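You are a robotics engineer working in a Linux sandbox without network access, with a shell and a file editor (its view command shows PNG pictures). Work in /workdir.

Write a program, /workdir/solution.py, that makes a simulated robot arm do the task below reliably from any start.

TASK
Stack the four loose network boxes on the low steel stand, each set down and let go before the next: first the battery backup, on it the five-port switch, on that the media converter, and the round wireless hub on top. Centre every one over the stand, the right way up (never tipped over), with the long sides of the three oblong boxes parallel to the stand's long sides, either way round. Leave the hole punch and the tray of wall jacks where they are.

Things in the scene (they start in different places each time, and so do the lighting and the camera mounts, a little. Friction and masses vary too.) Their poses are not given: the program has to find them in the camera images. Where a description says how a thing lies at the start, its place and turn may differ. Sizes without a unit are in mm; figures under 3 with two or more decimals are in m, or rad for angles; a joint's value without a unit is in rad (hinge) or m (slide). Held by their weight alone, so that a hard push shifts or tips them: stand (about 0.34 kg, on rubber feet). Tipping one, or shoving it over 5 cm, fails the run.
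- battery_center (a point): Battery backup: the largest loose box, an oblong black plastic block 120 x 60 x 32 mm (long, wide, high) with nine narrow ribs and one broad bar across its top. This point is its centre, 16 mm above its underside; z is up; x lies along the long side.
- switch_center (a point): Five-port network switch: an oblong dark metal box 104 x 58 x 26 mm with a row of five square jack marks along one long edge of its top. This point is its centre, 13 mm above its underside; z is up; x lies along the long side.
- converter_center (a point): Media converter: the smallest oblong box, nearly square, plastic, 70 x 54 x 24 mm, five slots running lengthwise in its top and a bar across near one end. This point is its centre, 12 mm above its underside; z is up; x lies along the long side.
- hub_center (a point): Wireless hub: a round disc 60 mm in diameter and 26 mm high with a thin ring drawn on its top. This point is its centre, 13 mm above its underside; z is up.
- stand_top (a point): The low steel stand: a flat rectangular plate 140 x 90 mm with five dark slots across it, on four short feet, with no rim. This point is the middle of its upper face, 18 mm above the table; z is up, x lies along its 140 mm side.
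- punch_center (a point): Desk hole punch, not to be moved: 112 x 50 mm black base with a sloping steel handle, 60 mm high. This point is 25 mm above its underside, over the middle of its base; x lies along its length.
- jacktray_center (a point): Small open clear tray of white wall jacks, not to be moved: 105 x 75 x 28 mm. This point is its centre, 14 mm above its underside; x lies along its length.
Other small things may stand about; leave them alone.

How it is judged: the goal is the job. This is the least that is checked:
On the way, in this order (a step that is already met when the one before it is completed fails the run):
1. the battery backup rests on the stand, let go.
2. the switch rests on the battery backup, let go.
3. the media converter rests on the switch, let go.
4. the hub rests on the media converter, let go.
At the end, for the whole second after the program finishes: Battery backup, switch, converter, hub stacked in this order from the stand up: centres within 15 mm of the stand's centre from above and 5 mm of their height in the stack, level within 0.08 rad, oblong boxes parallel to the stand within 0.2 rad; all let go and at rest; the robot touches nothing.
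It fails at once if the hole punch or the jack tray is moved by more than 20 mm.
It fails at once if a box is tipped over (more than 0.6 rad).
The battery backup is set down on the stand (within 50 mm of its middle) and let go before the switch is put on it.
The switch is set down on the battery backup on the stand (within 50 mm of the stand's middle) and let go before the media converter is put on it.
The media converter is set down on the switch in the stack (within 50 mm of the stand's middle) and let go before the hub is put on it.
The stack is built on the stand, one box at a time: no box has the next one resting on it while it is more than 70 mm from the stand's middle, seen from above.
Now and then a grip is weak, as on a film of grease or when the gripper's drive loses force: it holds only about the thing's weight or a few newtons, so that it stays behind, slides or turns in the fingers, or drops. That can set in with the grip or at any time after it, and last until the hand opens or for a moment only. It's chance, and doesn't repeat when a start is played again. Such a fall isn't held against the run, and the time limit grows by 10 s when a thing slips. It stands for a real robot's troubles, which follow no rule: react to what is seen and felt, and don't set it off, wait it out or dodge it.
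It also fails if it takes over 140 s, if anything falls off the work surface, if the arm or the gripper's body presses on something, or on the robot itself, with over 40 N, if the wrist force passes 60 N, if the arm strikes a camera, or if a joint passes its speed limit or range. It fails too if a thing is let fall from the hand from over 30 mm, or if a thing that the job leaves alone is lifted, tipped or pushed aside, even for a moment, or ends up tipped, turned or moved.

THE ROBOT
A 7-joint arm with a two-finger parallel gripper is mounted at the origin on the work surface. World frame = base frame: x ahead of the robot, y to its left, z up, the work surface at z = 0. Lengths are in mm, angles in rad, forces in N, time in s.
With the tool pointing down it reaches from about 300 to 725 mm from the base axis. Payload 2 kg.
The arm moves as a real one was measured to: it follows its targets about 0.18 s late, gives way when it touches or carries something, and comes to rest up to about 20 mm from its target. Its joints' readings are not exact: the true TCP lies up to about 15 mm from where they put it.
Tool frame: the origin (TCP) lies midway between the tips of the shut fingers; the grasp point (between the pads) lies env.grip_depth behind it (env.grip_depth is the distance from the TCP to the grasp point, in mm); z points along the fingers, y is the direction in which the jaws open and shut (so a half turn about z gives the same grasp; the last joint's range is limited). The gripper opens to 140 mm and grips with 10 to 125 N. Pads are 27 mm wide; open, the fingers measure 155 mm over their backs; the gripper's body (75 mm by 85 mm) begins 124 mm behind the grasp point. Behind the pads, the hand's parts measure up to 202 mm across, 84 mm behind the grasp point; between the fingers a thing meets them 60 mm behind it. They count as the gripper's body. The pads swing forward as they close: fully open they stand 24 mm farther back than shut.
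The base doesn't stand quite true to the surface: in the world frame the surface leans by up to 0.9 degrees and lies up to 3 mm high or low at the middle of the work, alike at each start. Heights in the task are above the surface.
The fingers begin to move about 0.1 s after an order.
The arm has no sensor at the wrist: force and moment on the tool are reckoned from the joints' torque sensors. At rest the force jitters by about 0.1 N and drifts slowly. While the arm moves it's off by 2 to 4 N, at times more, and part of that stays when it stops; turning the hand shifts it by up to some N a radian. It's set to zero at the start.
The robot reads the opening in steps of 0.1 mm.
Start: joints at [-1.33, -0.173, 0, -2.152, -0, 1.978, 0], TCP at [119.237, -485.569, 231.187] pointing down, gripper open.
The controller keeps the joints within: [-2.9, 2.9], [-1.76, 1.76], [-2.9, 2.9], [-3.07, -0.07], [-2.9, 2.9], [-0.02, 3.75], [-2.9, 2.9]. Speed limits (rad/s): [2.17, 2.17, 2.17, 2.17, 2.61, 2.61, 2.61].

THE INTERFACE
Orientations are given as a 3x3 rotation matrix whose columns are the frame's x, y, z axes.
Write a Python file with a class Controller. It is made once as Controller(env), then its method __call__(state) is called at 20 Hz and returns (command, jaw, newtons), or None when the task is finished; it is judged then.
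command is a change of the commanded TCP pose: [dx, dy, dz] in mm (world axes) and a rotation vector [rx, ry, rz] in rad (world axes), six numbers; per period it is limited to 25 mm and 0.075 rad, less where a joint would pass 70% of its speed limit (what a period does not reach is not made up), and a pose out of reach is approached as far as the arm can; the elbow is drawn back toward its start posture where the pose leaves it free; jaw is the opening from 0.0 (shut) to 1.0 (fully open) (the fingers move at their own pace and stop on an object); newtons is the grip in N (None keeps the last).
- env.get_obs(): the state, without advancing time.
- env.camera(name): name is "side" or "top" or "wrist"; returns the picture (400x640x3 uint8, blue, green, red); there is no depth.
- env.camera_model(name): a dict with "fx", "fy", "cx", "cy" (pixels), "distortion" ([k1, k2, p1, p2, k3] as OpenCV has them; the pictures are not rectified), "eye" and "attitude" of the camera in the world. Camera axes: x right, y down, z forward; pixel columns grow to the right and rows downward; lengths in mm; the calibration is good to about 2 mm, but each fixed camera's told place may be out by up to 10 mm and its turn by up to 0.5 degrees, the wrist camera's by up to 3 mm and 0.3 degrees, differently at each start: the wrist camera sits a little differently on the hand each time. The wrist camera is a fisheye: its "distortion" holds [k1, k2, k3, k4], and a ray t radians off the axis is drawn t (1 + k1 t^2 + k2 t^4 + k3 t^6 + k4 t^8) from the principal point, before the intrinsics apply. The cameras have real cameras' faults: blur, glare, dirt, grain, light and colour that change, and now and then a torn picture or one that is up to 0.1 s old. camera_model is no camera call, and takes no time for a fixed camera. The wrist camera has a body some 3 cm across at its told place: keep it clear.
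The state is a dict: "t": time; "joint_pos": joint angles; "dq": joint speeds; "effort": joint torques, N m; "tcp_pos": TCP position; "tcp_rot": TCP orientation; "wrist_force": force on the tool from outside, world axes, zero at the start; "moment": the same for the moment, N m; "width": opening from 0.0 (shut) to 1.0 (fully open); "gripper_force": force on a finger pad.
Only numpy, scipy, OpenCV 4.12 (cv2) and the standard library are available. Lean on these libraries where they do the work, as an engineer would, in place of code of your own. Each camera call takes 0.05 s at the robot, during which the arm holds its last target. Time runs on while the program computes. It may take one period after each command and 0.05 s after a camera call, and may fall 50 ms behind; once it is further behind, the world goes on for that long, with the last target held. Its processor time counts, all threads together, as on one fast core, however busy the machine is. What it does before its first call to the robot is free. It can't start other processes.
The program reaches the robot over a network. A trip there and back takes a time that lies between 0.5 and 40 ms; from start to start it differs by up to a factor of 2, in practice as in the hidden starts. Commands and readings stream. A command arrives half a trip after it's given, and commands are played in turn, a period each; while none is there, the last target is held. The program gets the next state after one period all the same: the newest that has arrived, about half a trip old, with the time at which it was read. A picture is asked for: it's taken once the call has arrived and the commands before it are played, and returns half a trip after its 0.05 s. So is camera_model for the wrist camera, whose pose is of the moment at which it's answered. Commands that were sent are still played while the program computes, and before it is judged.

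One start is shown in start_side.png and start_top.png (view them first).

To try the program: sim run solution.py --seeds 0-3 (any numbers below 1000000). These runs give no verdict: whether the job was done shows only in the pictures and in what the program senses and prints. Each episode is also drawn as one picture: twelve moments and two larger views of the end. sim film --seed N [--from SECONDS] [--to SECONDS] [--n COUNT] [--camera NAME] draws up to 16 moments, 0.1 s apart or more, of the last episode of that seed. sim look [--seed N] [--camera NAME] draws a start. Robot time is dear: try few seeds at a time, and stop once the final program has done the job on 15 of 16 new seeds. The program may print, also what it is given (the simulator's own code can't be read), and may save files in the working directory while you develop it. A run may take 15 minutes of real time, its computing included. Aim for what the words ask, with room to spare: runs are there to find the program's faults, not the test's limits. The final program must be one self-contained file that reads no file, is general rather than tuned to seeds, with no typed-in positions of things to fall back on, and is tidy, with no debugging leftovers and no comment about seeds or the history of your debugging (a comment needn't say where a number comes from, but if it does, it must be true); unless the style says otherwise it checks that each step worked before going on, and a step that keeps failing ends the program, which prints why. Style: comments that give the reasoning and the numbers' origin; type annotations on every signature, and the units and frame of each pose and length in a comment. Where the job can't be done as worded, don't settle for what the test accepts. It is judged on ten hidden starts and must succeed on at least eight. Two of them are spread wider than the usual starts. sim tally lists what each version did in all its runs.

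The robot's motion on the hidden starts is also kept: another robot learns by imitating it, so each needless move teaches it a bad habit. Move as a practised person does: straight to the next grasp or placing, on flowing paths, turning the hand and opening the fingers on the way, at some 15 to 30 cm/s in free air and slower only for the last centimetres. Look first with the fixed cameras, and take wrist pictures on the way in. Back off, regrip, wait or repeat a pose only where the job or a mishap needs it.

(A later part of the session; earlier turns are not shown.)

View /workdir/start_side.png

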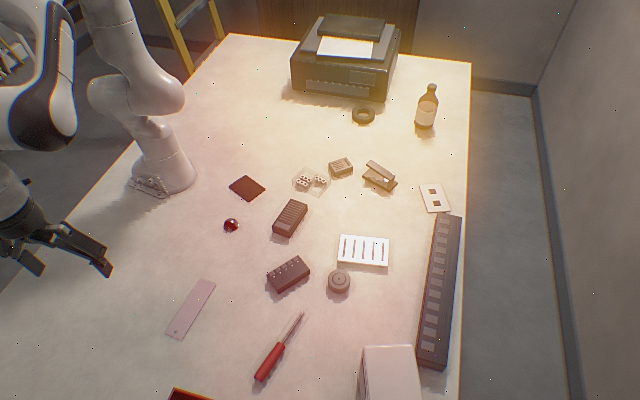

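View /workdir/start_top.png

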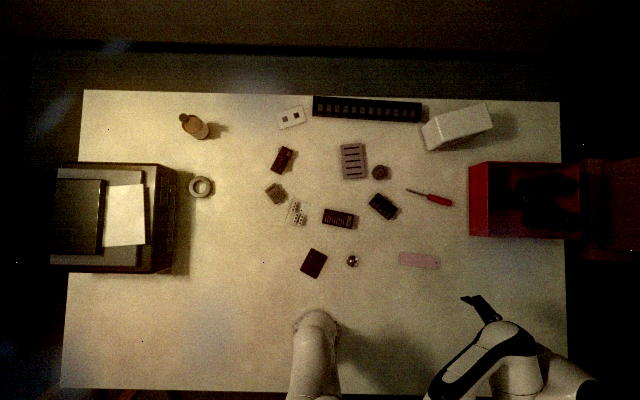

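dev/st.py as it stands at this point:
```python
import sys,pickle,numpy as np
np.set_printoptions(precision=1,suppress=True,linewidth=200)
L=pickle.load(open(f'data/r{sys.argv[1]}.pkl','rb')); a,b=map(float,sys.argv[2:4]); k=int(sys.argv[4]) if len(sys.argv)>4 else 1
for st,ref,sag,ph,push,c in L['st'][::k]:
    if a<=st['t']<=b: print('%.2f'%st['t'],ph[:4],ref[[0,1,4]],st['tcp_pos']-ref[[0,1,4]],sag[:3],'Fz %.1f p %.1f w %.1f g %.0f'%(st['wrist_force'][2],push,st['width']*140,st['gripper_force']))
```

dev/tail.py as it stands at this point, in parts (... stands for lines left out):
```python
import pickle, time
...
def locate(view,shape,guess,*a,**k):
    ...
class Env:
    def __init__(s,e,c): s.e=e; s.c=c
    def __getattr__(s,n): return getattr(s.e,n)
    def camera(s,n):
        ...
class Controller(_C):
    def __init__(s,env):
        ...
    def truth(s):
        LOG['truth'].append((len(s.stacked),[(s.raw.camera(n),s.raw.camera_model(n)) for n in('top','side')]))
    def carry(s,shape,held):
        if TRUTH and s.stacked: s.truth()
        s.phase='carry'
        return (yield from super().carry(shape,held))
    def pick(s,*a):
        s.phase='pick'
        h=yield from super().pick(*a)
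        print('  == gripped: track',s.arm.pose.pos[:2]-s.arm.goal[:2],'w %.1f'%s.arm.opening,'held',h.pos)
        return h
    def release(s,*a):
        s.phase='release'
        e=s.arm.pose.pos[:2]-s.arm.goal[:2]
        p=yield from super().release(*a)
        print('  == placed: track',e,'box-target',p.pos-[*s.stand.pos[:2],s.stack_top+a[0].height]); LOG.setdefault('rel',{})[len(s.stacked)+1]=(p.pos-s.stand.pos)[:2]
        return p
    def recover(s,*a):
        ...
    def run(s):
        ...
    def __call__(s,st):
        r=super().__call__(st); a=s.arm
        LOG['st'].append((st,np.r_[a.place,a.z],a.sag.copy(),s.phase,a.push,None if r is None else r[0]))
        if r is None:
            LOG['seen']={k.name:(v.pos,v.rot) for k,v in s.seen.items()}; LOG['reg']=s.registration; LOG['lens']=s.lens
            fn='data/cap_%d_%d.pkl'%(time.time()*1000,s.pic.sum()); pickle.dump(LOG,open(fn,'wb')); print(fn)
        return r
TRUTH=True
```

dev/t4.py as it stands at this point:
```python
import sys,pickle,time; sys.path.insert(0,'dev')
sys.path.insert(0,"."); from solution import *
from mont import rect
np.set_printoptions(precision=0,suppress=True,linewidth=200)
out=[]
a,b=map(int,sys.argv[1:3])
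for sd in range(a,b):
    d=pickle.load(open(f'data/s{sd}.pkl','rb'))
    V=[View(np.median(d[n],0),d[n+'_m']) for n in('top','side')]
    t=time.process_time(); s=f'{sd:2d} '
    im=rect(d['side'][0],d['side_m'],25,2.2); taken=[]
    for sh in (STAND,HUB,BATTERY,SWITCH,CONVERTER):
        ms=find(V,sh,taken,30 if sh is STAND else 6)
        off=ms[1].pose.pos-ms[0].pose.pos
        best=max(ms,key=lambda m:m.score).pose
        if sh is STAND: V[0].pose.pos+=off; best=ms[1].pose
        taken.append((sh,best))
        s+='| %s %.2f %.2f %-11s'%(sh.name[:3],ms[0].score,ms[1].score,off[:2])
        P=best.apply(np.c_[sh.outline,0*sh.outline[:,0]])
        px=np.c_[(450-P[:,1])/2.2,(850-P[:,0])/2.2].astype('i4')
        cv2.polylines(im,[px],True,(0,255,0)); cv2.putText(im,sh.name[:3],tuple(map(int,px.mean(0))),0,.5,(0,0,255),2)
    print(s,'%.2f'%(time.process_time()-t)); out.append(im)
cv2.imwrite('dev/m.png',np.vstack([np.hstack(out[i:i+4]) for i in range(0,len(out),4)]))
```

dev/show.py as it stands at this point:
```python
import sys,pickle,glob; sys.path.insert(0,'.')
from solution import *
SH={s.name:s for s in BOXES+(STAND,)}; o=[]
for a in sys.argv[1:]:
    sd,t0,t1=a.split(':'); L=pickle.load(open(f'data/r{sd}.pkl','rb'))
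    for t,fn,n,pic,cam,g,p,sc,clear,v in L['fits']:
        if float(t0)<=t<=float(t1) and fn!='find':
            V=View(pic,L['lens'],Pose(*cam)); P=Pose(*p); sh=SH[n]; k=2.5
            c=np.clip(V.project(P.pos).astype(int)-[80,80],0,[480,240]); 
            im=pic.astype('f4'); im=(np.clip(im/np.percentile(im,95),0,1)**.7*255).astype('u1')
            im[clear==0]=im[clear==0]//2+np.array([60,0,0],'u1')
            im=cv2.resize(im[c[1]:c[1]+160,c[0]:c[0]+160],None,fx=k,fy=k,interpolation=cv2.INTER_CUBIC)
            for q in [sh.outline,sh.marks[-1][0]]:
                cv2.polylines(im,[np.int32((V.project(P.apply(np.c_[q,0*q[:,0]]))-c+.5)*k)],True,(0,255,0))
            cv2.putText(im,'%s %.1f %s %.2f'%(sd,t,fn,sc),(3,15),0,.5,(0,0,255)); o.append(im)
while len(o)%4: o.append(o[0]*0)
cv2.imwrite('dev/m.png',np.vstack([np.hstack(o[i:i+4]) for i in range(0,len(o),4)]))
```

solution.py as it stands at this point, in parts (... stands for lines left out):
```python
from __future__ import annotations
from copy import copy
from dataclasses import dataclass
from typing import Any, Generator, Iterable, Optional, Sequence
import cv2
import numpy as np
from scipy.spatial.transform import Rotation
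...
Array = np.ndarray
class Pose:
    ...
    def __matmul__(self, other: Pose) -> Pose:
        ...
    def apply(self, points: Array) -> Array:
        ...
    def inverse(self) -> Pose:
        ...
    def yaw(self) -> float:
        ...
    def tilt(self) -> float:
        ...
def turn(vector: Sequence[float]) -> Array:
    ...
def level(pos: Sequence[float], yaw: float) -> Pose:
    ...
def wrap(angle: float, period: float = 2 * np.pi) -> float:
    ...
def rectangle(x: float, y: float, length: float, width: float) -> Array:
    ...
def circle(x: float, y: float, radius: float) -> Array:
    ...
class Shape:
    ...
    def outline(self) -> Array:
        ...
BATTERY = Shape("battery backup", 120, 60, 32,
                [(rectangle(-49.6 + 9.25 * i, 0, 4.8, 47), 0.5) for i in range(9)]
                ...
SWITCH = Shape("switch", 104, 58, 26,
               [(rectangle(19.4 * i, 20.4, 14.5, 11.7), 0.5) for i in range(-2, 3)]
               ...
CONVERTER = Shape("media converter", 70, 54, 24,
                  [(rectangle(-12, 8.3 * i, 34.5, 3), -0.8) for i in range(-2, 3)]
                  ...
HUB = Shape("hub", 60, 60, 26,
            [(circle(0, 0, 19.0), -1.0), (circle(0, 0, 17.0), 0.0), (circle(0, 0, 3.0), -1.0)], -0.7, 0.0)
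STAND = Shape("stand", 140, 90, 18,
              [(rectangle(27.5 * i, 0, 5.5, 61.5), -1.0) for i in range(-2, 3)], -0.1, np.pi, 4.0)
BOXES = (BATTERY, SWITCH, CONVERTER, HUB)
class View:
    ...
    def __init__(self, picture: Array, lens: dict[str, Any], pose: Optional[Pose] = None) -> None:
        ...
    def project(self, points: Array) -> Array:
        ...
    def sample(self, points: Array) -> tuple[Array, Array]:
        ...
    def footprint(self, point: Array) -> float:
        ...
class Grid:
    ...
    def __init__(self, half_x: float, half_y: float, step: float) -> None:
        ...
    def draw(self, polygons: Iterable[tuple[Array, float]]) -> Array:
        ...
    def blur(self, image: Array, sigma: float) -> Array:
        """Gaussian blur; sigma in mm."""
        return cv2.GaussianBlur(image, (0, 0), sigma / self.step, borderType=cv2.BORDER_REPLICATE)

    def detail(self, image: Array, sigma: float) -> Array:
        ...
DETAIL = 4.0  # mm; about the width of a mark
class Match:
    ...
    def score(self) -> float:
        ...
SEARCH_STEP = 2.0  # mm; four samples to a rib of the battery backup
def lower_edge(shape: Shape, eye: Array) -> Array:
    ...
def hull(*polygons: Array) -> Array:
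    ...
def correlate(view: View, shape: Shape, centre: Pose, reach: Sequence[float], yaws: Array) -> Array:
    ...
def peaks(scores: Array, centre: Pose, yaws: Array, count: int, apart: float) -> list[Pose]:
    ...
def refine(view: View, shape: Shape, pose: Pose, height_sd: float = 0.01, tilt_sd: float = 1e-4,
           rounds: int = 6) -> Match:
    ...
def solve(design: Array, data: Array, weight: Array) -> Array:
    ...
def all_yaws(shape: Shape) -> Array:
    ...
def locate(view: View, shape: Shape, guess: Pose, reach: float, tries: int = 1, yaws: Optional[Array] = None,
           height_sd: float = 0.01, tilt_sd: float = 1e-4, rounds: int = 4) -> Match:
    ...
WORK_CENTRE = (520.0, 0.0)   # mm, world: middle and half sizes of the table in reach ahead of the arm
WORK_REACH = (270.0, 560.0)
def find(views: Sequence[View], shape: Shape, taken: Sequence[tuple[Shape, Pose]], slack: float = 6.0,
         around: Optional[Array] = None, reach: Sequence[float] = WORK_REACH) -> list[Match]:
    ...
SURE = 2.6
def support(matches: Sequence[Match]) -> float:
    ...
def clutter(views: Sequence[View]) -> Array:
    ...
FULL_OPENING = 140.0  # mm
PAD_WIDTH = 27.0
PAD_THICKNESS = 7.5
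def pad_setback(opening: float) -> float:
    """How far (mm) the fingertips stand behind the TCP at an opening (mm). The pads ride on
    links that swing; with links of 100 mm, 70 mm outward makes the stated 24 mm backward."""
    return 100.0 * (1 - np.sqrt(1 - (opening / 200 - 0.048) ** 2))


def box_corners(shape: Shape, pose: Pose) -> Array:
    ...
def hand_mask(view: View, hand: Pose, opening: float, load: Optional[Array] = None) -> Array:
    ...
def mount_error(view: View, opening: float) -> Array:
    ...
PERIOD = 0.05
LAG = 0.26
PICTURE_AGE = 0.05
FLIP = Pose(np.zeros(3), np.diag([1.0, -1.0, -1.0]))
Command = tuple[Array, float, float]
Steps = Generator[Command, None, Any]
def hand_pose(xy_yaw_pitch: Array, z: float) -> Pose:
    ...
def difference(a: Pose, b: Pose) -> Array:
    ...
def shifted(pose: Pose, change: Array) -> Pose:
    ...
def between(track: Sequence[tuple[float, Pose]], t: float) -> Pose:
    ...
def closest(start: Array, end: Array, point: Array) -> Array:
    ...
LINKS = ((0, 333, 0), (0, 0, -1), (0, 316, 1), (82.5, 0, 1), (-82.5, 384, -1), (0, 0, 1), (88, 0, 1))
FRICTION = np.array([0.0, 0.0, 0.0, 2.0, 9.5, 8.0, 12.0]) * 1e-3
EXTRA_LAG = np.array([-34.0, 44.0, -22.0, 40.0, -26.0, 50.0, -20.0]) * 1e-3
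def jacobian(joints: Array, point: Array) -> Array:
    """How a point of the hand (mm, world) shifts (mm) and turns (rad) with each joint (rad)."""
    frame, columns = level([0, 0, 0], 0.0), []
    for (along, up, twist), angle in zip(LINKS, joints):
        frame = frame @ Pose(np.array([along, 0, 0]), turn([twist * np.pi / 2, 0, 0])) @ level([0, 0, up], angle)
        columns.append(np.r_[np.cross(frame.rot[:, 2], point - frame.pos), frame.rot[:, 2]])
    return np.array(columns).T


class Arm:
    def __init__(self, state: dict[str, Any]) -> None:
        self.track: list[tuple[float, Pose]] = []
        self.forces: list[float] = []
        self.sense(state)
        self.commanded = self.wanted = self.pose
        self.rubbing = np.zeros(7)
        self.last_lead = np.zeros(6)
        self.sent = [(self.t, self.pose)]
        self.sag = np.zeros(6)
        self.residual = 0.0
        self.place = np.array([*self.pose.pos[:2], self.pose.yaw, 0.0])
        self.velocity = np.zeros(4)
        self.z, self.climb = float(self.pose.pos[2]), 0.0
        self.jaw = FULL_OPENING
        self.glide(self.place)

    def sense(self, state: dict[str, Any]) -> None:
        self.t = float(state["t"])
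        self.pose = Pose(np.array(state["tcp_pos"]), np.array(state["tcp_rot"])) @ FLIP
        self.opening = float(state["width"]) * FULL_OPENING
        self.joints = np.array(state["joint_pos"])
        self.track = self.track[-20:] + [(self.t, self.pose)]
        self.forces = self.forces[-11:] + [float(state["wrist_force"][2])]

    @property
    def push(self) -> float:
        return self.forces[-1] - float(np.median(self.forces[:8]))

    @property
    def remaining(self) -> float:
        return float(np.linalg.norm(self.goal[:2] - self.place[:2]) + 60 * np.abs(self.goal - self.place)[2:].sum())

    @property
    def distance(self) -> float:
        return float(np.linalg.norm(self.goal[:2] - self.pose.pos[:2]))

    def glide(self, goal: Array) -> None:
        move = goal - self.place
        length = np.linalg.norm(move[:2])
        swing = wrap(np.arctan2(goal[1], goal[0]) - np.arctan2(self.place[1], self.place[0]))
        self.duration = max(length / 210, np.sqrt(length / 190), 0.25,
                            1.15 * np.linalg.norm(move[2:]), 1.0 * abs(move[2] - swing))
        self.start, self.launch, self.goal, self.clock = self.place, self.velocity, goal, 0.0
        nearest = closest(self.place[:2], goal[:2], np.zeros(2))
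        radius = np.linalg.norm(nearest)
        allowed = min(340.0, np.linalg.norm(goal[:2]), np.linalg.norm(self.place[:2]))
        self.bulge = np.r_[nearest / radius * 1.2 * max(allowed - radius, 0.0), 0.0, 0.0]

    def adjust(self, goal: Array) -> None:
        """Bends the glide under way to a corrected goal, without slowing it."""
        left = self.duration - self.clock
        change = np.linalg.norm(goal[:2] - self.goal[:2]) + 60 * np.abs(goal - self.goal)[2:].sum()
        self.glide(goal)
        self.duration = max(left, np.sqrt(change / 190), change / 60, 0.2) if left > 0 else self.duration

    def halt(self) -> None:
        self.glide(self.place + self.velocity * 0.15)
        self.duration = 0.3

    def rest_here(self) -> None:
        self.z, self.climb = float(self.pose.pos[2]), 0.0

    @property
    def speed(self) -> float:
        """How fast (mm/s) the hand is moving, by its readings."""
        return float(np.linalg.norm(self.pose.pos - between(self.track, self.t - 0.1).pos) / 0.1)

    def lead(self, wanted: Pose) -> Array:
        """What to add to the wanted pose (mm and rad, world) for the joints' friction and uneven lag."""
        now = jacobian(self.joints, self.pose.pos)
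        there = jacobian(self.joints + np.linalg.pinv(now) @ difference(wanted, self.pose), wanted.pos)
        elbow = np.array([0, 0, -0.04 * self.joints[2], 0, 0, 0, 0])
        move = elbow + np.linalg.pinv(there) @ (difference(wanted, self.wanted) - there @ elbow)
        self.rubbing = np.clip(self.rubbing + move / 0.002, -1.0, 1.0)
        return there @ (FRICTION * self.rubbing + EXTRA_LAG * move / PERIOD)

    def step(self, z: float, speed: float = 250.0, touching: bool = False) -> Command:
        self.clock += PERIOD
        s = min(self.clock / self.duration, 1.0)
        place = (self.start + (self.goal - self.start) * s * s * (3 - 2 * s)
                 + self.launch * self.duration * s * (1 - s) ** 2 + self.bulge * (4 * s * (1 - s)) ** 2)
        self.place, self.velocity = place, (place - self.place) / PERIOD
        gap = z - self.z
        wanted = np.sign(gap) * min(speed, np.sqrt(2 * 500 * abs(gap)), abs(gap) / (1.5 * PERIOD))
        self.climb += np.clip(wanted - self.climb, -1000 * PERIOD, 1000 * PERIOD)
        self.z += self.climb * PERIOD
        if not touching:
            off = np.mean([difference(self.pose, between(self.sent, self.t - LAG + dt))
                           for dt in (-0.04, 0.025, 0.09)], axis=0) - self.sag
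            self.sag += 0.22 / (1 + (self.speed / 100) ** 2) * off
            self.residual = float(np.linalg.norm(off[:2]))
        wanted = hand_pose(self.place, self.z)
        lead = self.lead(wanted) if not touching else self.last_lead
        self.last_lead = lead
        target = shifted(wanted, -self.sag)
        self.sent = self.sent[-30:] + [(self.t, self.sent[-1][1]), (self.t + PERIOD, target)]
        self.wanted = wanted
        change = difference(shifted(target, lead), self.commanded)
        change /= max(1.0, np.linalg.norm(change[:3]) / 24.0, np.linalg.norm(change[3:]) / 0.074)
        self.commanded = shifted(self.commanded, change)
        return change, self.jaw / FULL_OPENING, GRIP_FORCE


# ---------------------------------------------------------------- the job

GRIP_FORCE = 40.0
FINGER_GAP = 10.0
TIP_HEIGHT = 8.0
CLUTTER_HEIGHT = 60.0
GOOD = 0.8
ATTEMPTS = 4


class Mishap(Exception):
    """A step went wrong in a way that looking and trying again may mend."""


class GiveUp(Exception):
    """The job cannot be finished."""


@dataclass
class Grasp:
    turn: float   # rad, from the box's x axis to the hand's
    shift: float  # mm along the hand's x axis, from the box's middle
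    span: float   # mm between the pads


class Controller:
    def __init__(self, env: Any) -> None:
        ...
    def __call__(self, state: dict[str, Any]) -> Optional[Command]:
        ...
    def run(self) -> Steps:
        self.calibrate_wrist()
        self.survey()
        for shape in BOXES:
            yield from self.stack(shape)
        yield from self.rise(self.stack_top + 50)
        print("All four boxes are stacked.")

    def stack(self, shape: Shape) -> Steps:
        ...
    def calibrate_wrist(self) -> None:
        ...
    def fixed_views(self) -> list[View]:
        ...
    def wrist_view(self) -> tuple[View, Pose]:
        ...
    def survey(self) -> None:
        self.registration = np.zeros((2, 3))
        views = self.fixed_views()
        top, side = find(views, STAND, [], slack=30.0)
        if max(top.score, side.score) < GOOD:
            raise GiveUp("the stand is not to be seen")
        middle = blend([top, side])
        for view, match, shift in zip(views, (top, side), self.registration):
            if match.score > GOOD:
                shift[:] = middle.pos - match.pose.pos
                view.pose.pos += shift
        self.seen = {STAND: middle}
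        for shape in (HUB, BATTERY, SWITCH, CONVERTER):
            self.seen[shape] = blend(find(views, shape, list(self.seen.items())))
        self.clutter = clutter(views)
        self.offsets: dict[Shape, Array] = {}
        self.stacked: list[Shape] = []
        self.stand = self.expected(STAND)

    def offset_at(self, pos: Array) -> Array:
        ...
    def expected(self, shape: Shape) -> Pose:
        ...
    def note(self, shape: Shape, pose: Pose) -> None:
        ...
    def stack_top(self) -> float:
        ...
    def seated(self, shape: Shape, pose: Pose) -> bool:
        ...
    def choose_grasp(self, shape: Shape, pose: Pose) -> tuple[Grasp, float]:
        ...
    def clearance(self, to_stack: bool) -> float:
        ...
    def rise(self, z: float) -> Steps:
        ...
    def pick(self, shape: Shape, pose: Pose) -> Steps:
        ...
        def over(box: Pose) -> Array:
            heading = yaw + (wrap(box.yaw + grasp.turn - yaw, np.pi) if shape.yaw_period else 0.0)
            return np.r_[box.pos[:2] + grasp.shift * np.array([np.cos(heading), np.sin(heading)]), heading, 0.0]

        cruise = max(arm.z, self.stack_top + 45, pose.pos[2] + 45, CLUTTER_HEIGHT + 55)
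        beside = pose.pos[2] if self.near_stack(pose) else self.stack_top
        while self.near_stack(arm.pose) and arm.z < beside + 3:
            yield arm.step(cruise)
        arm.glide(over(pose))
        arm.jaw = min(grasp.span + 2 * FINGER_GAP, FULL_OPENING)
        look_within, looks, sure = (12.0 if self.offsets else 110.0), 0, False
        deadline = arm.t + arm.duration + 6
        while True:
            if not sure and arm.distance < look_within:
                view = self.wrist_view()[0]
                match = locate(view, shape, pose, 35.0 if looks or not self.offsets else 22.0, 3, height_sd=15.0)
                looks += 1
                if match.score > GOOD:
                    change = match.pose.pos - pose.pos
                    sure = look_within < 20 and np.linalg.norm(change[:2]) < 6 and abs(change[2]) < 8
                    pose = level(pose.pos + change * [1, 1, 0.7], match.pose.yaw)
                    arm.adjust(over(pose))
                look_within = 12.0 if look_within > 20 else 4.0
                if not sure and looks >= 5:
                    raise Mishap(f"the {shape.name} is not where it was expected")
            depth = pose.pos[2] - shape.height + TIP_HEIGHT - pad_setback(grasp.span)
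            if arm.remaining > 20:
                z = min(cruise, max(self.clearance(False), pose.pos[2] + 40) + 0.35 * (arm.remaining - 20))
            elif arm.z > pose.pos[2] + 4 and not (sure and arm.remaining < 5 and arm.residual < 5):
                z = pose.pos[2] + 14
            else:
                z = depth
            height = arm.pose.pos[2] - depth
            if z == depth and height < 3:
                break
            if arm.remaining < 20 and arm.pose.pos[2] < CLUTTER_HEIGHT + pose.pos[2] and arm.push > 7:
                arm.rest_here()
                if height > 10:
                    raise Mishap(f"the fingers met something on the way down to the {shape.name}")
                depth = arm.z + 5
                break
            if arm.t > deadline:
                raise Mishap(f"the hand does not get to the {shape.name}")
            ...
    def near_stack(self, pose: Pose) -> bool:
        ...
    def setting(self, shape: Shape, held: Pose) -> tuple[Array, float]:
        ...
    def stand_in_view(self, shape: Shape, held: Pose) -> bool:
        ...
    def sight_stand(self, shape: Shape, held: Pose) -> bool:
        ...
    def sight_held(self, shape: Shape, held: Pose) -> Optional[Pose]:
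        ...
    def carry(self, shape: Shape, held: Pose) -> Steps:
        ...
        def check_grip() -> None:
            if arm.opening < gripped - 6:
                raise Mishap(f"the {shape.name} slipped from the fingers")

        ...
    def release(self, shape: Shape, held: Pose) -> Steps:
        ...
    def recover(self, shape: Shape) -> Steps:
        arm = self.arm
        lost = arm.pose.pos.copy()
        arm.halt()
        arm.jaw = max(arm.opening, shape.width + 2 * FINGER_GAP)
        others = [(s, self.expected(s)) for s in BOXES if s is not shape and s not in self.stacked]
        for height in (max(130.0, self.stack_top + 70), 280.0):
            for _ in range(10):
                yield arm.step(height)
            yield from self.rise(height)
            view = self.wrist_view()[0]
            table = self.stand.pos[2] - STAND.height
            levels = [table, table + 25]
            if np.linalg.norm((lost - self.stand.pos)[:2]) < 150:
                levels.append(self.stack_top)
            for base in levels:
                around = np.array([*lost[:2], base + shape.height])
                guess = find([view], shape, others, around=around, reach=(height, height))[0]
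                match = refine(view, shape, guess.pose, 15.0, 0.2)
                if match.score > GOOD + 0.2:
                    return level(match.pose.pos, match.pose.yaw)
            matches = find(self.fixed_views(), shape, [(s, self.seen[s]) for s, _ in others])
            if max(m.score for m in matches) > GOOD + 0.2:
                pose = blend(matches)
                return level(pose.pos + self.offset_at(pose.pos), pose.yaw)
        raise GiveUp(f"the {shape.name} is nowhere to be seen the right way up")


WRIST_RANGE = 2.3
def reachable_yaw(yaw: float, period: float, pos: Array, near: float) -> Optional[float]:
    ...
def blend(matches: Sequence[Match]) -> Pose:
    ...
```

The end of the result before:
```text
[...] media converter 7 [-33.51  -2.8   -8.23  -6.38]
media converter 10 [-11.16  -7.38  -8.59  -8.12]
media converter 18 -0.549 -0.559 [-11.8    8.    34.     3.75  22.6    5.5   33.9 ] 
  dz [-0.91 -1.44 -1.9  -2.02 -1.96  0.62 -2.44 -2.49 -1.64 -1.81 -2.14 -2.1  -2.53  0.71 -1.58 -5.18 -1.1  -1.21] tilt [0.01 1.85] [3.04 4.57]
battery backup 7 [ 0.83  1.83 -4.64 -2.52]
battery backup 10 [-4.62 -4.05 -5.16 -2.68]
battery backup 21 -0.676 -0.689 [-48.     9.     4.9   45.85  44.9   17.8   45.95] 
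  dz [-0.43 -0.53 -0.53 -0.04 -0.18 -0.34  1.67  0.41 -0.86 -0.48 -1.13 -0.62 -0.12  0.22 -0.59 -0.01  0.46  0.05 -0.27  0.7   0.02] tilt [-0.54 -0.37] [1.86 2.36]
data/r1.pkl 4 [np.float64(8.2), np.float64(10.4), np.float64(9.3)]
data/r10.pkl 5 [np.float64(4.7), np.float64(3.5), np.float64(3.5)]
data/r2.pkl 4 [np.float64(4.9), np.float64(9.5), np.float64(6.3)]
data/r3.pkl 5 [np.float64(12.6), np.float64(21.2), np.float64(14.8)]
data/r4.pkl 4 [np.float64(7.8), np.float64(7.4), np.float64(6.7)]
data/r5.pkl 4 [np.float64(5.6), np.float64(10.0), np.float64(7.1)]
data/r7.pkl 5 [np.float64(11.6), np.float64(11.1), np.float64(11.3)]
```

```bash
cd /workdir; python3 dev/st.py 5 13.2 19.5 2 | cut -c1-110; python3 dev/st.py 5 18.6 19.3
```

```text
13.20 pick [511.3  21.4   1.7] [-1.6  0.5  4.3] [-1.6 -0.4 -2.6] Fz -0.7 p -1.4 w 78.0 g 0
13.30 pick [511.3  21.4   1.7] [-1.7  0.   2.6] [-1.8 -0.4 -2.3] Fz -0.3 p -0.5 w 78.0 g 0
13.40 pick [511.3  21.4   1.7] [-1.2 -0.3  2.6] [-1.8 -0.4 -2.3] Fz -0.3 p -0.1 w 78.0 g 0
13.50 pick [511.3  21.4   1.7] [-0.7 -0.4  2.7] [-1.8 -0.4 -2.3] Fz -1.0 p -0.7 w 64.0 g 0
13.60 carr [511.3  21.4   4.2] [ 0.8 -0.4  1.2] [-1.6 -0.5 -1.5] Fz -2.3 p -2.0 w 56.2 g 43
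13.88 carr [511.3  21.4  16.7] [  0.3  -0.6 -12. ] [-1.5 -0.7 -0.9] Fz -1.2 p -0.7 w 57.7 g 7
13.97 carr [511.3  21.4  39.2] [  0.3  -0.6 -34.4] [-1.4 -0.8 -0.9] Fz -1.1 p -0.5 w 57.7 g 6
14.07 carr [514.1  18.4  60.8] [ -2.3   2.2 -54. ] [-1.4 -0.8 -0.9] Fz -2.9 p -1.8 w 57.7 g 6
14.18 carr [522.    9.9  77.1] [-10.    9.9 -59.1] [-1.4 -0.8 -0.9] Fz -2.8 p -1.7 w 57.7 g 5
14.28 reco [532.7  -1.7  91.8] [-18.9  19.6 -52. ] [-1.4 -0.9 -1. ] Fz -1.6 p -0.1 w 36.6 g 0
14.38 reco [540.2  -9.7 110. ] [-20.8  23.3 -44.4] [-1.2 -1.1 -0.9] Fz 0.5 p 2.1 w 1.1 g 0
14.47 reco [543.9 -13.7 122.7] [-16.4  20.2 -34.5] [-1.  -1.2 -0.5] Fz 0.4 p 2.2 w 14.1 g 0
14.57 reco [544.4 -14.2 129. ] [ -8.4  12.1 -23.1] [-0.8 -1.2  0.3] Fz -0.4 p 1.4 w 39.1 g 0
14.68 reco [544.4 -14.2 129.9] [ -1.6   3.8 -11.6] [-0.6 -1.2  1. ] Fz 0.3 p 1.1 w 64.1 g 0
14.78 pick [543.5 -13.2 127.5] [ 3.2 -2.1 -2.7] [ 0.1 -1.7  0.5] Fz 2.1 p 1.6 w 77.9 g 0
15.07 pick [537.1  -6.9 115.2] [ 9.3 -9.4 10.6] [ 0.8 -2.5 -0.7] Fz 1.9 p 1.4 w 78.0 g 0
15.18 pick [527.5   2.7  97.6] [ 18.7 -18.5  27.9] [ 1.4 -3.  -1.3] Fz 2.1 p 0.9 w 78.0 g 0
15.28 pick [517.8  12.4  83.3] [ 23.8 -26.7  37.3] [ 1.3 -3.5 -1.7] Fz 1.7 p -0.1 w 78.0 g 0
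15.38 pick [511.1  19.   66.9] [ 22.8 -29.1  40.8] [ 1.  -4.  -2.2] Fz 0.5 p -1.3 w 78.0 g 0
15.47 pick [509.9  20.2  52.9] [ 13.8 -20.9  37.8] [ 0.8 -4.3 -2.5] Fz 0.8 p -1.2 w 78.0 g 0
15.57 pick [510.1  20.3  41.3] [ 4.7 -9.4 32.4] [ 0.7 -4.4 -2.9] Fz -1.2 p -1.6 w 78.0 g 0
15.76 pick [511.2  20.9  31.2] [-4.6  2.1 18.3] [ 0.3 -4.  -3.5] Fz -0.6 p -1.3 w 78.0 g 0
15.86 pick [511.9  21.2  22.6] [-5.3  2.  20. ] [-0.5 -3.3 -4.3] Fz 0.5 p -0.0 w 78.0 g 0
15.96 pick [511.9  21.2  15.3] [-3.3  2.1 21.6] [-0.8 -2.7 -4.9] Fz 0.3 p -0.0 w 78.0 g 0
16.06 pick [511.9  21.2   9.2] [-1.5  2.3 21.3] [-0.8 -2.3 -4.6] Fz 0.4 p 0.6 w 78.0 g 0
16.16 pick [511.9  21.2   4.4] [-0.7  2.5 19.2] [-0.8 -1.9 -4. ] Fz 0.1 p 0.3 w 78.0 g 0
16.26 pick [511.9  21.2   3.5] [-0.6  2.5 13.3] [-1.  -1.5 -3.6] Fz -0.6 p -0.9 w 78.0 g 0
16.36 pick [511.9  21.2   3.4] [-0.9  2.5  7.5] [-1.2 -1.  -3.2] Fz -0.7 p -1.0 w 78.0 g 0
16.46 pick [511.9  21.2   3.4] [-1.3  2.2  3.9] [-1.5 -0.5 -2.7] Fz 0.3 p 0.0 w 78.0 g 0
16.56 pick [511.9  21.2   3.4] [-1.2  1.8  2.7] [-1.6 -0.3 -2.3] Fz 0.4 p 0.1 w 78.0 g 0
16.66 pick [511.9  21.2   3.4] [-0.6  1.3  2.8] [-1.6 -0.3 -2.3] Fz 1.3 p 1.1 w 78.0 g 0
16.76 pick [511.9  21.2   3.4] [0. 1. 3.] [-1.6 -0.3 -2.3] Fz 1.4 p 1.1 w 64.0 g 0
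16.86 carr [511.9  21.2   5.9] [1.  0.9 1.3] [-1.4 -0.2 -1.5] Fz 0.4 p 0.0 w 56.1 g 42
17.13 carr [511.9  21.2  18.4] [  0.6   0.8 -11.6] [-1.2  0.1 -0.9] Fz 3.0 p 2.3 w 56.1 g 43
17.23 carr [511.9  21.2  40.9] [  0.6   0.8 -34.1] [-1.1  0.3 -0.7] Fz 1.0 p -0.0 w 56.1 g 42
17.33 carr [514.7  18.2  62.2] [ -2.3   3.6 -54.2] [-1.1  0.3 -0.7] Fz -3.5 p -4.7 w 56.1 g 42
17.43 carr [522.6   9.7  78.1] [-12.2  11.6 -61.2] [-1.1  0.3 -0.7] Fz -5.0 p -6.3 w 56.1 g 42
17.53 carr [534.7  -3.3  88.5] [-23.2  23.6 -51.9] [-1.1  0.3 -0.7] Fz -4.2 p -5.3 w 56.1 g 42
17.63 carr [550.1 -20.   91.6] [-33.2  37.1 -30.4] [-1.1  0.3 -0.8] Fz -2.4 p -2.0 w 56.1 g 42
17.73 carr [568.  -39.3  92. ] [-42.8  48.6  -8.9] [-1.   0.4 -0.7] Fz -0.1 p 3.7 w 56.1 g 42
17.83 carr [587.5 -60.4  92. ] [-49.4  56.9   4.2] [-1.   0.6 -0.2] Fz -2.9 p 1.0 w 56.1 g 42
17.93 carr [607.8 -82.3  92. ] [-54.1  62.8   7.3] [-1.   0.8  0.4] Fz -1.5 p 2.4 w 56.1 g 42
18.03 carr [ 628.  -104.1   92. ] [-57.   65.    4.8] [-0.9  1.   0.7] Fz -0.9 p 1.8 w 56.1 g 42
18.13 carr [ 647.3 -124.9   92. ] [-56.8  63.7   0.7] [-1.   1.1  0.7] Fz -1.9 p -0.0 w 56.1 g 42
18.23 carr [ 664.7 -143.8   92. ] [-53.8  58.9  -2.7] [-1.   1.2  0.6] Fz -3.1 p -1.8 w 56.1 g 42
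18.33 carr [ 679.5 -159.8   90.8] [-48.9  51.   -3.7] [-1.   1.1  0.4] Fz -1.8 p -0.1 w 56.1 g 42
18.43 carr [ 690.8 -171.9   83.7] [-42.1  41.    2.2] [-1.   1.   0.2] Fz -2.6 p -0.5 w 56.1 g 42
18.53 carr [ 697.7 -179.4   75.7] [-32.9  29.8   9. ] [-1.1  0.8 -0.2] Fz -2.1 p 0.3 w 56.1 g 42
18.63 carr [ 699.4 -181.3   69.2] [-21.1  16.3  11.3] [-1.3  0.5 -0.8] Fz -2.1 p 0.3 w 56.1 g 42
18.88 carr [ 700.2 -181.3   65.3] [-6.  -3.6 -4.4] [-1.9 -0.2 -2.5] Fz -2.9 p -0.9 w 56.1 g 42
18.98 rele [ 700.9 -181.    58.9] [-4.6 -4.9  1. ] [-1.9 -0.2 -2.5] Fz -1.3 p 0.5 w 56.1 g 42
19.07 rele [ 701.  -180.9   58.9] [-2.2 -3.5  2.7] [-1.9 -0.2 -2.5] Fz -0.1 p 2.0 w 58.5 g 1
19.18 pick [ 701.  -180.9   61.4] [-0.6 -1.9  0.3] [-1.8 -0.5 -2. ] Fz 1.0 p 3.1 w 76.0 g 0
19.43 pick [ 701.  -180.9   73.9] [  0.7  -1.6 -12.9] [-1.6 -1.  -1.4] Fz 0.8 p 2.4 w 76.2 g 0
18.63 carr [ 699.4 -181.3   69.2] [-21.1  16.3  11.3] [-1.3  0.5 -0.8] Fz -2.1 p 0.3 w 56.1 g 42
18.68 carr [ 699.8 -181.4   66.2] [-16.1  10.1  10.7] [-1.5  0.3 -1.3] Fz -1.9 p -0.1 w 56.1 g 42
18.88 carr [ 700.2 -181.3   65.3] [-6.  -3.6 -4.4] [-1.9 -0.2 -2.5] Fz -2.9 p -0.9 w 56.1 g 42
18.93 rele [ 700.6 -181.2   58.9] [-5.5 -4.5  0. ] [-1.9 -0.2 -2.5] Fz 9.3 p 11.2 w 56.2 g 43
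18.98 rele [ 700.9 -181.    58.9] [-4.6 -4.9  1. ] [-1.9 -0.2 -2.5] Fz -1.3 p 0.5 w 56.1 g 42
19.02 rele [ 701.  -180.9   58.9] [-3.2 -4.4  2.2] [-1.9 -0.2 -2.5] Fz -2.2 p -0.3 w 56.1 g 42
19.07 rele [ 701.  -180.9   58.9] [-2.2 -3.5  2.7] [-1.9 -0.2 -2.5] Fz -0.1 p 2.0 w 58.5 g 1
19.12 rele [ 701.  -180.9   58.9] [-1.4 -2.6  2.8] [-1.9 -0.2 -2.5] Fz 0.0 p 2.0 w 70.2 g 0
19.18 pick [ 701.  -180.9   61.4] [-0.6 -1.9  0.3] [-1.8 -0.5 -2. ] Fz 1.0 p 3.1 w 76.0 g 0
```

```bash
cd /workdir; cp solution.py dev/v1.py; cat > solution.py <<'E'
"""Stacks the battery backup, the switch, the media converter and the hub on the steel stand.

The fixed cameras find all five things by the marks on their tops. The wrist camera measures
each again on the way in. Its measurements share the error of the joint readings, so that error
drops out when the hand goes there. Boxes are set down by touch, and looked at once let go.

Lengths are in mm, angles in rad, forces in N, times in s. Frames:
  world  the robot's base, z up.
  thing  at the middle of a thing's top face, x along its length, z up.
  tool   at the TCP, z along the fingers, y along the jaws' travel.
  hand   the tool frame turned over about x, so that z is up when the fingers point down.
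"""
from __future__ import annotations

from copy import copy
from dataclasses import dataclass
from typing import Any, Generator, Iterable, Optional, Sequence

import cv2
import numpy as np
from scipy.spatial.transform import Rotation

cv2.setNumThreads(1)  # the time of all threads counts together, so more of them gain nothing

Array = np.ndarray
Command = tuple[Array, float, float]  # change of pose (mm and rad, world), jaw (0 to 1), grip (N)
Steps = Generator[Command, None, Any]  # a part of the job: yields one command each period


# ------------------------------------------------------------------ geometry

@dataclass
class Pose:
    """A frame within a parent frame."""
    pos: Array  # its origin: mm, parent frame
    rot: Array  # its axes as columns, parent frame

    def __matmul__(self, other: Pose) -> Pose:
        return Pose(self.apply(other.pos), self.rot @ other.rot)

    def apply(self, points: Array) -> Array:
        """Takes points (mm) from this frame into the parent frame."""
        return points @ self.rot.T + self.pos

    def inverse(self) -> Pose:
        return Pose(-self.pos @ self.rot, self.rot.T)

    @property
    def yaw(self) -> float:
        """Heading (rad) of the x axis about the parent's z axis."""
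        return float(np.arctan2(self.rot[1, 0], self.rot[0, 0]))

    @property
    def pitch(self) -> float:
        """Lean (rad) of the z axis about the parent's y axis."""
        return float(np.arctan2(self.rot[0, 2], self.rot[2, 2]))

    @property
    def tilt(self) -> float:
        """Angle (rad) between the z axis and the parent's."""
        return float(np.arccos(np.clip(self.rot[2, 2], -1.0, 1.0)))


def turn(vector: Sequence[float]) -> Array:
    """The rotation matrix of a rotation vector (rad)."""
    return cv2.Rodrigues(np.asarray(vector, float))[0]


def level(pos: Sequence[float], yaw: float) -> Pose:
    """An upright pose at pos (mm, parent frame) with the heading yaw (rad)."""
    return Pose(np.array(pos, float), turn([0, 0, yaw]))


def pitched(angle: float) -> Pose:
    """A pure turn (rad) about y, which in the hand frame is the only way a held box can swing."""
    return Pose(np.zeros(3), turn([0, angle, 0]))


FLIP = Pose(np.zeros(3), np.diag([1.0, -1.0, -1.0]))  # tool frame to hand frame, and back


def difference(a: Pose, b: Pose) -> Array:
    """From pose b to pose a: a shift (mm) and a rotation vector (rad), in their parent's axes."""
    return np.r_[a.pos - b.pos, Rotation.from_matrix(a.rot @ b.rot.T).as_rotvec()]


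def shifted(pose: Pose, change: Array) -> Pose:
    """The pose after a change as `difference` gives it (mm and rad, parent's axes)."""
    return Pose(pose.pos + change[:3], turn(change[3:]) @ pose.rot)


def between(track: Sequence[tuple[float, Pose]], t: float) -> Pose:
    """The pose (mm, world) at time t (s) along a list of timed poses."""
    for (t0, a), (t1, b) in zip(track[-2::-1], track[::-1]):
        if t0 <= t and t0 < t1:
            return shifted(a, difference(b, a) * min((t - t0) / (t1 - t0), 1.0))
    return track[0][1]


def wrap(angle: float, period: float = 2 * np.pi) -> float:
    """The smallest of the angles (rad) that differ from this one by whole periods."""
    return (angle + period / 2) % period - period / 2


def apart(a: Array, b: Array) -> float:
    """The distance (mm) between two points of one frame, seen from above."""
    return float(np.hypot(a[0] - b[0], a[1] - b[1]))


def closest(start: Array, end: Array, point: Array) -> Array:
    """The point of a line segment nearest to a given point; all xy in mm, world."""
    along = end - start
    return start + along * np.clip((point - start) @ along / (along @ along + 1e-9), 0, 1)


def rectangle(x: float, y: float, length: float, width: float) -> Array:
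    """The corners of a rectangle about (x, y), its length along x; mm, thing frame."""
    return np.array([[1, 1], [-1, 1], [-1, -1], [1, -1]]) * [length / 2, width / 2] + [x, y]


def circle(x: float, y: float, radius: float) -> Array:
    """A polygon that stands for a circle about (x, y); mm, thing frame."""
    angles = np.linspace(0, 2 * np.pi, 40, endpoint=False)
    return np.c_[np.cos(angles), np.sin(angles)] * radius + [x, y]


def hull(*polygons: Array) -> Array:
    """The convex polygon round all the given ones, in their unit and frame."""
    return cv2.convexHull(np.concatenate(polygons).astype(np.float32))[:, 0]


# ------------------------------------------------------------------ the things

@dataclass(eq=False)
class Shape:
    """How a thing looks; lengths in mm, thing frame."""
    name: str
    length: float
    width: float
    height: float
    wall: float                       # how far its sides reach down from the top
    shade: float                      # its usual brightness against the table; -1 is much darker
    yaw_period: float                 # the turn (rad) after which it looks the same; 0 for a disc
    marks: list[tuple[Array, float]]  # polygons on its top, and their brightness against the top

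    def outline(self, margin: float = 0.0) -> Array:
        """The edge of the top face, grown by a margin; mm, thing frame."""
        if self.yaw_period:
            return rectangle(0, 0, self.length + 2 * margin, self.width + 2 * margin)
        return circle(0, 0, self.width / 2 + margin)

    def corners(self, pose: Pose) -> Array:
        """The corners of the whole body (mm), in the frame in which its pose is given."""
        edge = self.outline()
        return pose.apply(np.concatenate([np.c_[edge, np.full(len(edge), z)] for z in (0, -self.height)]))

    def lower_edge(self, eye: Array) -> Array:
        """Where an eye sees the foot of the sides, in the plane of the top; mm, thing frame."""
        return eye[:2] + (self.outline() - eye[:2]) * eye[2] / (eye[2] + self.wall)


# Outer sizes are the task's. The marks were measured in wrist pictures, and their scale, from
# which the camera tells distance, was checked by touching the tops with the fingertips.
BATTERY = Shape("battery backup", 120, 60, 32, 32, -1.0, 2 * np.pi,
                [(rectangle(-48 + 9 * i, 0, 4.9, 46), 0.5) for i in range(9)]
                + [(rectangle(44.9, 0, 18, 46), 0.5)])
SWITCH = Shape("switch", 104, 58, 26, 26, -1.0, 2 * np.pi,
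               [(rectangle(18.75 * i, 20.8, 13.7, 12), 0.5) for i in range(-2, 3)]
               + [(circle(18.75 * i, 10, 2.7), 1.0) for i in range(-2, 3)])
CONVERTER = Shape("media converter", 70, 54, 24, 24, -0.7, 2 * np.pi,
                  [(rectangle(-11.5, 7.8 * i, 33.1, 3.4), -0.8) for i in range(-2, 3)]
                  + [(rectangle(22, 0, 5.4, 33), -1.0)])
HUB = Shape("hub", 60, 60, 26, 26, -0.7, 0.0,
            [(circle(0, 0, 18.6), -1.0), (circle(0, 0, 16.6), 0.0), (circle(0, 0, 3), -1.0)])
STAND = Shape("stand", 140, 90, 18, 4, -0.1, np.pi,
              [(rectangle(27 * i, 0, 6, 61), -1.0) for i in range(-2, 3)])
BOXES = (BATTERY, SWITCH, CONVERTER, HUB)  # from the bottom of the stack up


# ------------------------------------------------------------------ seeing

DETAIL = 4.0       # mm: about a mark's width; what is coarser is shading, soft shadow or glare
SEARCH_STEP = 2.0  # mm: four samples to each of the finest marks
# The area searched (mm, world): the table ahead of the arm, to a little beyond its reach.
WORK_CENTRE = (520.0, 0.0)
WORK_REACH = (270.0, 560.0)
# Match scores. The right thing scores 1.1 to 1.7 in a fair picture, bare table about 0.2, and
# another box up to about 0.9.
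CONFIRMED = 0.8   # enough where the thing was expected anyway
RECOGNISED = 1.0  # enough where it was not


class View:
    """A picture with the lens and the pose (mm, world) of the camera that took it."""

    def __init__(self, picture: Array, lens: dict[str, Any], pose: Optional[Pose] = None) -> None:
        grey = picture.astype(np.float32).mean(axis=2)
        # A dead or hot pixel differs from all its neighbours; a pixel of a thin mark does not.
        ring = np.ones((3, 3), np.uint8)
        ring[1, 1] = 0
        speck = (grey > cv2.dilate(grey, ring) + 25) | (grey < cv2.erode(grey, ring) - 25)
        # In the log, contrast is the same in light and shade; the offset tames the grain in black.
        self.image = np.log(np.where(speck, cv2.medianBlur(grey, 3), grey) + 12.0)
        self.clear = np.ones(grey.shape, np.float32)  # 0 where the hand hides the scene
        self.lens = lens
        self.pose = pose or Pose(np.array(lens["eye"], float), np.array(lens["attitude"], float))
        self.fisheye = len(lens["distortion"]) == 4

    def project(self, points: Array) -> Array:
        """The pixels of points (mm, world). Written out because OpenCV's projections also
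        work out Jacobians, which whole grids of points leave no time for."""
        local = ((points - self.pose.pos) @ self.pose.rot).astype(np.float32)
        x, y, z = local[..., 0], local[..., 1], local[..., 2]
        k = [float(c) for c in self.lens["distortion"]]
        if self.fisheye:
            radius = np.sqrt(x * x + y * y) + 1e-6
            t = np.arctan2(radius, z)
            s = t * t
            gain = t * (1 + s * (k[0] + s * (k[1] + s * (k[2] + s * k[3])))) / radius
            u, v = x * gain, y * gain
        else:
            x, y = x / z, y / z
            s = x * x + y * y
            gain = 1 + s * (k[0] + s * (k[1] + s * k[4]))
            u = x * gain + 2 * k[2] * x * y + k[3] * (s + 2 * x * x)
            v = y * gain + 2 * k[3] * x * y + k[2] * (s + 2 * y * y)
        return np.stack([u * self.lens["fx"] + self.lens["cx"],
                         v * self.lens["fy"] + self.lens["cy"]], axis=-1).astype(np.float32)

    def sample(self, points: Array) -> tuple[Array, Array]:
        """The log brightness at a grid of points (mm, world), and which of them are in view."""
        pixels = self.project(points)
        return (cv2.remap(self.image, pixels, None, cv2.INTER_CUBIC, borderMode=cv2.BORDER_REPLICATE),
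                cv2.remap(self.clear, pixels, None, cv2.INTER_NEAREST))

    def pixel_size(self, point: Array) -> float:
        """How many mm a pixel covers at a point (mm, world)."""
        return float(np.linalg.norm(point - self.pose.pos) / self.lens["fx"])


class Grid:
    """Points `step` apart in the xy plane of some frame, centred on its origin; all in mm."""

    def __init__(self, half_x: float, half_y: float, step: float) -> None:
        self.step = step
        self.half = np.ceil(np.array([half_x, half_y]) / step).astype(int)
        self.x, self.y = np.meshgrid(*[np.arange(-n, n + 1, dtype=np.float32) * step for n in self.half])
        self.points = np.stack([self.x, self.y, 0 * self.x], axis=-1)

    def draw(self, polygons: Iterable[tuple[Array, float]]) -> Array:
        """Paints convex polygons (mm, grid's frame) with their values, oversampled for true edges."""
        fine = 6
        canvas = np.zeros(np.array(self.x.shape) * fine, np.float32)
        for corners, value in polygons:
            cells = (corners / self.step + self.half + 0.5) * fine - 0.5
            cv2.fillConvexPoly(canvas, np.round(cells * 16).astype(np.int32), value, shift=4)
        return cv2.resize(canvas, self.x.shape[::-1], interpolation=cv2.INTER_AREA)

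    def blur(self, image: Array, sigma: float) -> Array:
        """Gaussian blur; sigma in mm."""
        return cv2.GaussianBlur(image, (0, 0), sigma / self.step, borderType=cv2.BORDER_REPLICATE)

    def detail(self, image: Array, sigma: float) -> Array:
        """The part of an image that is coarser than sigma (mm) and finer than DETAIL."""
        smooth = self.blur(image, sigma)
        return smooth - self.blur(smooth, DETAIL)


def stamp(chart: Array, centre: Sequence[float], outline: Array, pose: Pose, value: float) -> None:
    """Paints an outline (mm, thing frame) at its pose (mm, world) onto a chart that has
    cells of SEARCH_STEP and is centred on `centre` (mm, world)."""
    cells = (outline @ pose.rot[:2, :2].T + pose.pos[:2] - centre[:2]) / SEARCH_STEP
    cv2.fillConvexPoly(chart, np.int32(cells + np.array(chart.shape[::-1]) // 2), value)


@dataclass
class Match:
    """A thing as fitted in one picture."""
    pose: Pose    # mm, world
    fit: float    # the share of the picture's detail that the model explains, 0 to 1
    marks: float  # the correlation of the marks alone, -1 to 1
    seen: float   # the share of the thing that was in view

    @property
    def score(self) -> float:
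        return (self.fit + self.marks) * min(1.0, self.seen / 0.4)  # a sliver fits anything


def correlate(view: View, shape: Shape, centre: Pose, reach: Sequence[float], yaws: Array) -> Array:
    """Normalised correlation with a thing's top, indexed [yaw, y, x]. Places are SEARCH_STEP
    apart, out to +-reach (mm), and yaws in rad, both in the frame `centre` (mm, world)."""
    radius = np.hypot(shape.length, shape.width) / 2 + 5
    small = Grid(radius, radius, SEARCH_STEP)
    area = Grid(reach[0] + radius, reach[1] + radius, SEARCH_STEP)
    image, clear = view.sample(centre.apply(area.points))
    image = area.detail(image, 1.2) * clear
    # Evening out the contrast, down to the level of grain, lets faint marks count beside a hard edge.
    image /= np.sqrt(area.blur(image * image, DETAIL) + 0.012 ** 2)
    eye = centre.inverse().apply(view.pose.pos)
    sharpness = np.hypot(1.2, 0.6 * view.pixel_size(centre.pos))
    marks, face = small.draw(shape.marks), small.draw([(shape.outline(4.0), 1.0)])
    scores, energies = [], {}
    for yaw in yaws:
        rot = turn([0, 0, yaw])
        spin = cv2.getRotationMatrix2D(tuple(map(float, small.half)), -np.degrees(yaw), 1.0)
        # The sides are drawn like the top: the edge between them may be of any contrast.
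        body = hull(shape.outline(), shape.lower_edge(eye @ rot)) @ rot[:2, :2].T
        look = small.detail(cv2.warpAffine(marks, spin, marks.shape) + small.draw([(body, shape.shade)]), sharpness)
        window = cv2.warpAffine(face, spin, face.shape)
        look *= window / np.sqrt(small.blur(look * look, DETAIL) + 0.02 ** 2)
        key = round(np.degrees(yaw)) % 180  # the window is the same after a half turn
        if key not in energies:
            energies[key] = np.sqrt(cv2.matchTemplate(image * image, window, cv2.TM_CCORR) + 0.05 * window.sum())
        scores.append(cv2.matchTemplate(image, look / np.linalg.norm(look), cv2.TM_CCORR) / energies[key])
    return np.array(scores)


def peaks(scores: Array, centre: Pose, yaws: Array, count: int, spacing: float) -> list[Pose]:
    """The best poses (mm, world) in a result of `correlate`, at least `spacing` mm apart."""
    best = scores.max(axis=0)
    poses = []
    for _ in range(count):
        column, row = cv2.minMaxLoc(best)[3]
        offset = (np.array([column, row]) - np.array(best.shape[::-1]) // 2) * SEARCH_STEP
        poses.append(centre @ level([*offset, 0.0], yaws[scores[:, row, column].argmax()]))
        cv2.circle(best, (column, row), int(spacing / SEARCH_STEP), -9.0, -1)
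    return poses


def solve(design: Array, data: Array, weight: Array) -> Array:
    """Weighted least squares, slightly damped because a column may be empty."""
    weighted = (design.T * weight).astype(float)
    return np.linalg.solve(weighted @ design + 1e-3 * np.eye(design.shape[1]), weighted @ data)


def refine(view: View, shape: Shape, pose: Pose, may_lean: bool = False, rounds: int = 4) -> Match:
    """Fits a thing's pose (mm, world) to a picture, from a start within some 3 mm of it.

    The picture, resampled in the plane of the top, is taken as a sum of layers (marks, top,
    visible sides) of unknown brightness, so that glare and colour do not matter. Robust
    Gauss-Newton steps move the pose. Only the wrist camera is near enough to tell height."""
    pixel = view.pixel_size(pose.pos)
    eye = pose.inverse().apply(view.pose.pos)
    top, foot = shape.outline(), shape.lower_edge(eye)
    grid = Grid(*(np.abs(np.r_[top, foot]).max(axis=0) + 9), float(np.clip(0.9 * pixel, 1.1, 2.0)))
    marks, face, body = grid.draw(shape.marks), grid.draw([(top, 1.0)]), grid.draw([(hull(top, foot), 1.0)])
    u, v = grid.x / shape.length, grid.y / shape.width  # brightness may slope along these
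    layers = [marks, marks * u, face, face * u, face * v, body, body * u, body * v]
    if shape.yaw_period:  # the visible end is lit differently from the visible long side
        ends = [0, 3] if eye[0] > 0 else [1, 2]
        layers.append(grid.draw([(np.r_[top[ends], foot[ends[::-1]]], 1.0)]) * (1 - face))
    smoothing = 0.6 * grid.step
    lens_blur = (1.1 if view.fisheye else 0.65) * pixel  # the wrist camera is the softer one
    layers = np.array([grid.detail(layer, np.hypot(smoothing, lens_blur)) for layer in layers])
    region = grid.blur(body, 3.0) > 0.07  # the body and 4 mm round it
    basis = layers[:, region].T
    x, y = grid.x[region], grid.y[region]
    # A point that rises by 1 mm seems, in the plane, to slide this far away from the eye.
    out_x, out_y = (x - eye[0]) / eye[2], (y - eye[1]) / eye[2]
    # How far the pose may stray from the start (mm and rad, thing frame); tiny values lock it.
    lean = 0.3 if may_lean else 1e-4
    spread = np.array([20, 20, 15 if view.fisheye else 0.01, lean, lean, 0.3 if shape.yaw_period else 1e-4])
    moved = np.zeros(6)
    robust = np.ones(len(x), np.float32)
    for index in range(rounds + 1):
        image, clear = view.sample(pose.apply(grid.points))
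        clear = (grid.blur(clear, 2.0) > 0.95)[region]
        # Blur spreads an edge evenly in brightness, not in its log.
        data = grid.detail(np.exp(image - image.mean()), smoothing)[region]
        model = np.tensordot(solve(basis, data, robust * clear).astype(np.float32), layers, 1)
        residual = data - model[region]
        noise = 1.5 * np.median(np.abs(residual[clear])) + 1e-3 if clear.any() else 1.0
        robust = 1 / (1 + (residual / (2 * noise)) ** 2)  # Cauchy weights, against shadows' edges
        if index == rounds:
            break
        dy, dx = (slope[region] for slope in np.gradient(model, grid.step))
        rise = dx * out_x + dy * out_y
        motion = -np.c_[dx, dy, rise, rise * y, -rise * x, dy * x - dx * y]
        soften = cv2.Laplacian(model, -1)[region]  # stands for more or less blur than assumed
        doubt = 4 * noise  # neighbouring samples share their noise, so each counts for less
        design = np.c_[motion, soften, basis].astype(float) / doubt
        weighted = design.T * (robust * clear)
        normal = weighted @ design + np.diag(np.r_[spread ** -2.0, np.full(1 + len(layers), 1e-3)])
        pull = weighted @ data / doubt
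        pull[:6] -= moved / spread ** 2
        step = np.linalg.solve(normal, pull)[:6]
        moved += step
        pose = pose @ Pose(step[:3], turn(step[3:]))
    fit = 1 - np.abs(residual[clear]).sum() / (np.abs(data[clear]).sum() + 1e-6)
    # The marks' correlation with the picture inside the top, once the plain body is taken out of both.
    inner, plain = clear * (grid.blur(face, 2.0) > 0.9)[region], basis[:, 2:]
    a, b = (values - plain @ solve(plain, values, inner) for values in (data, basis[:, 0]))
    agreement = np.sum(inner * a * b) / np.sqrt(np.sum(inner * a * a) * np.sum(inner * b * b) + 1e-9)
    return Match(pose, float(fit), float(agreement), float(clear.mean()))


def best_of(matches: Iterable[Match]) -> Match:
    return max(matches, key=lambda match: match.score)


def locate(view: View, shape: Shape, guess: Pose, reach: float, tries: int = 3, may_lean: bool = False) -> Match:
    """The best fit within `reach` mm of a guess (mm, world). Marks in a row also match one
    place further on, so the best `tries` places are all fitted and compared."""
    yaws = np.array([-0.09, 0.0, 0.09] if shape.yaw_period else [0.0])  # half a step of `find`
    starts = peaks(correlate(view, shape, guess, (reach, reach), yaws), guess, yaws, tries, 6.0)
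    return best_of(refine(view, shape, start, may_lean) for start in starts)


def support(matches: Sequence[Match]) -> float:
    """How strongly views speak for a thing. Squares let one clear view outweigh two poor ones."""
    return float(sum(max(match.score, 0.0) ** 2 for match in matches))


def find(views: Sequence[View], shape: Shape, taken: Iterable[tuple[Shape, Pose]], slack: float = 6.0,
         around: Optional[Array] = None, reach: Sequence[float] = WORK_REACH) -> list[Match]:
    """Searches +-reach (mm) about a point (mm, world), or else the work area, leaving out the
    places of other things (mm, world). Gives a match for each view; they may differ by `slack` mm."""
    centre = level([*WORK_CENTRE, shape.height] if around is None else around, 0.0)
    # Steps of 10 degrees misplace no mark by more than its own width.
    yaws = np.radians(np.arange(0, max(round(np.degrees(shape.yaw_period)), 1), 10))
    charts = [correlate(view, shape, centre, reach, yaws) for view in views]
    free = np.ones(charts[0].shape[1:], np.float32)
    for other, pose in taken:
        stamp(free, centre.pos, other.outline(0.35 * shape.width), pose, 0.0)
    kernel = np.ones((2 * int(slack / SEARCH_STEP) + 1,) * 2, np.uint8)
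    joint = sum(np.array([cv2.dilate(layer, kernel) for layer in chart]) + 0.05 * chart for chart in charts)
    guesses = peaks(joint * free, centre, yaws, 3, 30.0)
    for chart in charts:  # each view also has a say alone: the other may be blinded just there
        guesses += peaks(chart * free, centre, yaws, 2, 30.0)
    best: list[Match] = []
    for index, guess in enumerate(guesses):
        if any(apart(guess.pos, g.pos) < slack + 4 and abs(wrap(guess.yaw - g.yaw)) < 0.2 for g in guesses[:index]):
            continue
        matches = [locate(view, shape, guess, slack + 6, 1 if slack < 10 else 3) for view in views]
        if not best or support(matches) > support(best):
            best = matches
        if support(best) > len(views) * 1.1 ** 2:  # as good as the right thing in every view
            break
    return best


def blend(top: Match, side: Match) -> Pose:
    """One pose (mm, world) from the two fixed cameras. The side camera counts less, since at
    its slant the table's lean turns into a sideways error; a poor match does not count."""
    best = best_of((top, side))
    weights = [weight * (match is best or match.score > max(0.7 * best.score, 0.0))
               for match, weight in ((top, 2.0), (side, 1.0))]
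    return level(np.average([top.pose.pos, side.pose.pos], axis=0, weights=weights), best.pose.yaw)


def chart_clutter(views: Sequence[View]) -> Array:
    """A chart of the work area, from 0 (bare table) to 1 (something stands here)."""
    area = Grid(*WORK_REACH, SEARCH_STEP)
    evidence = []
    for view in views:
        image = view.sample(area.points + [*WORK_CENTRE, 15.0])[0]  # at half a box's height
        # The table is what fills most of a 180 mm square, which is larger than any loose thing.
        small = cv2.resize(np.uint8(np.clip(image * 45, 0, 255)), None, fx=0.25, fy=0.25)
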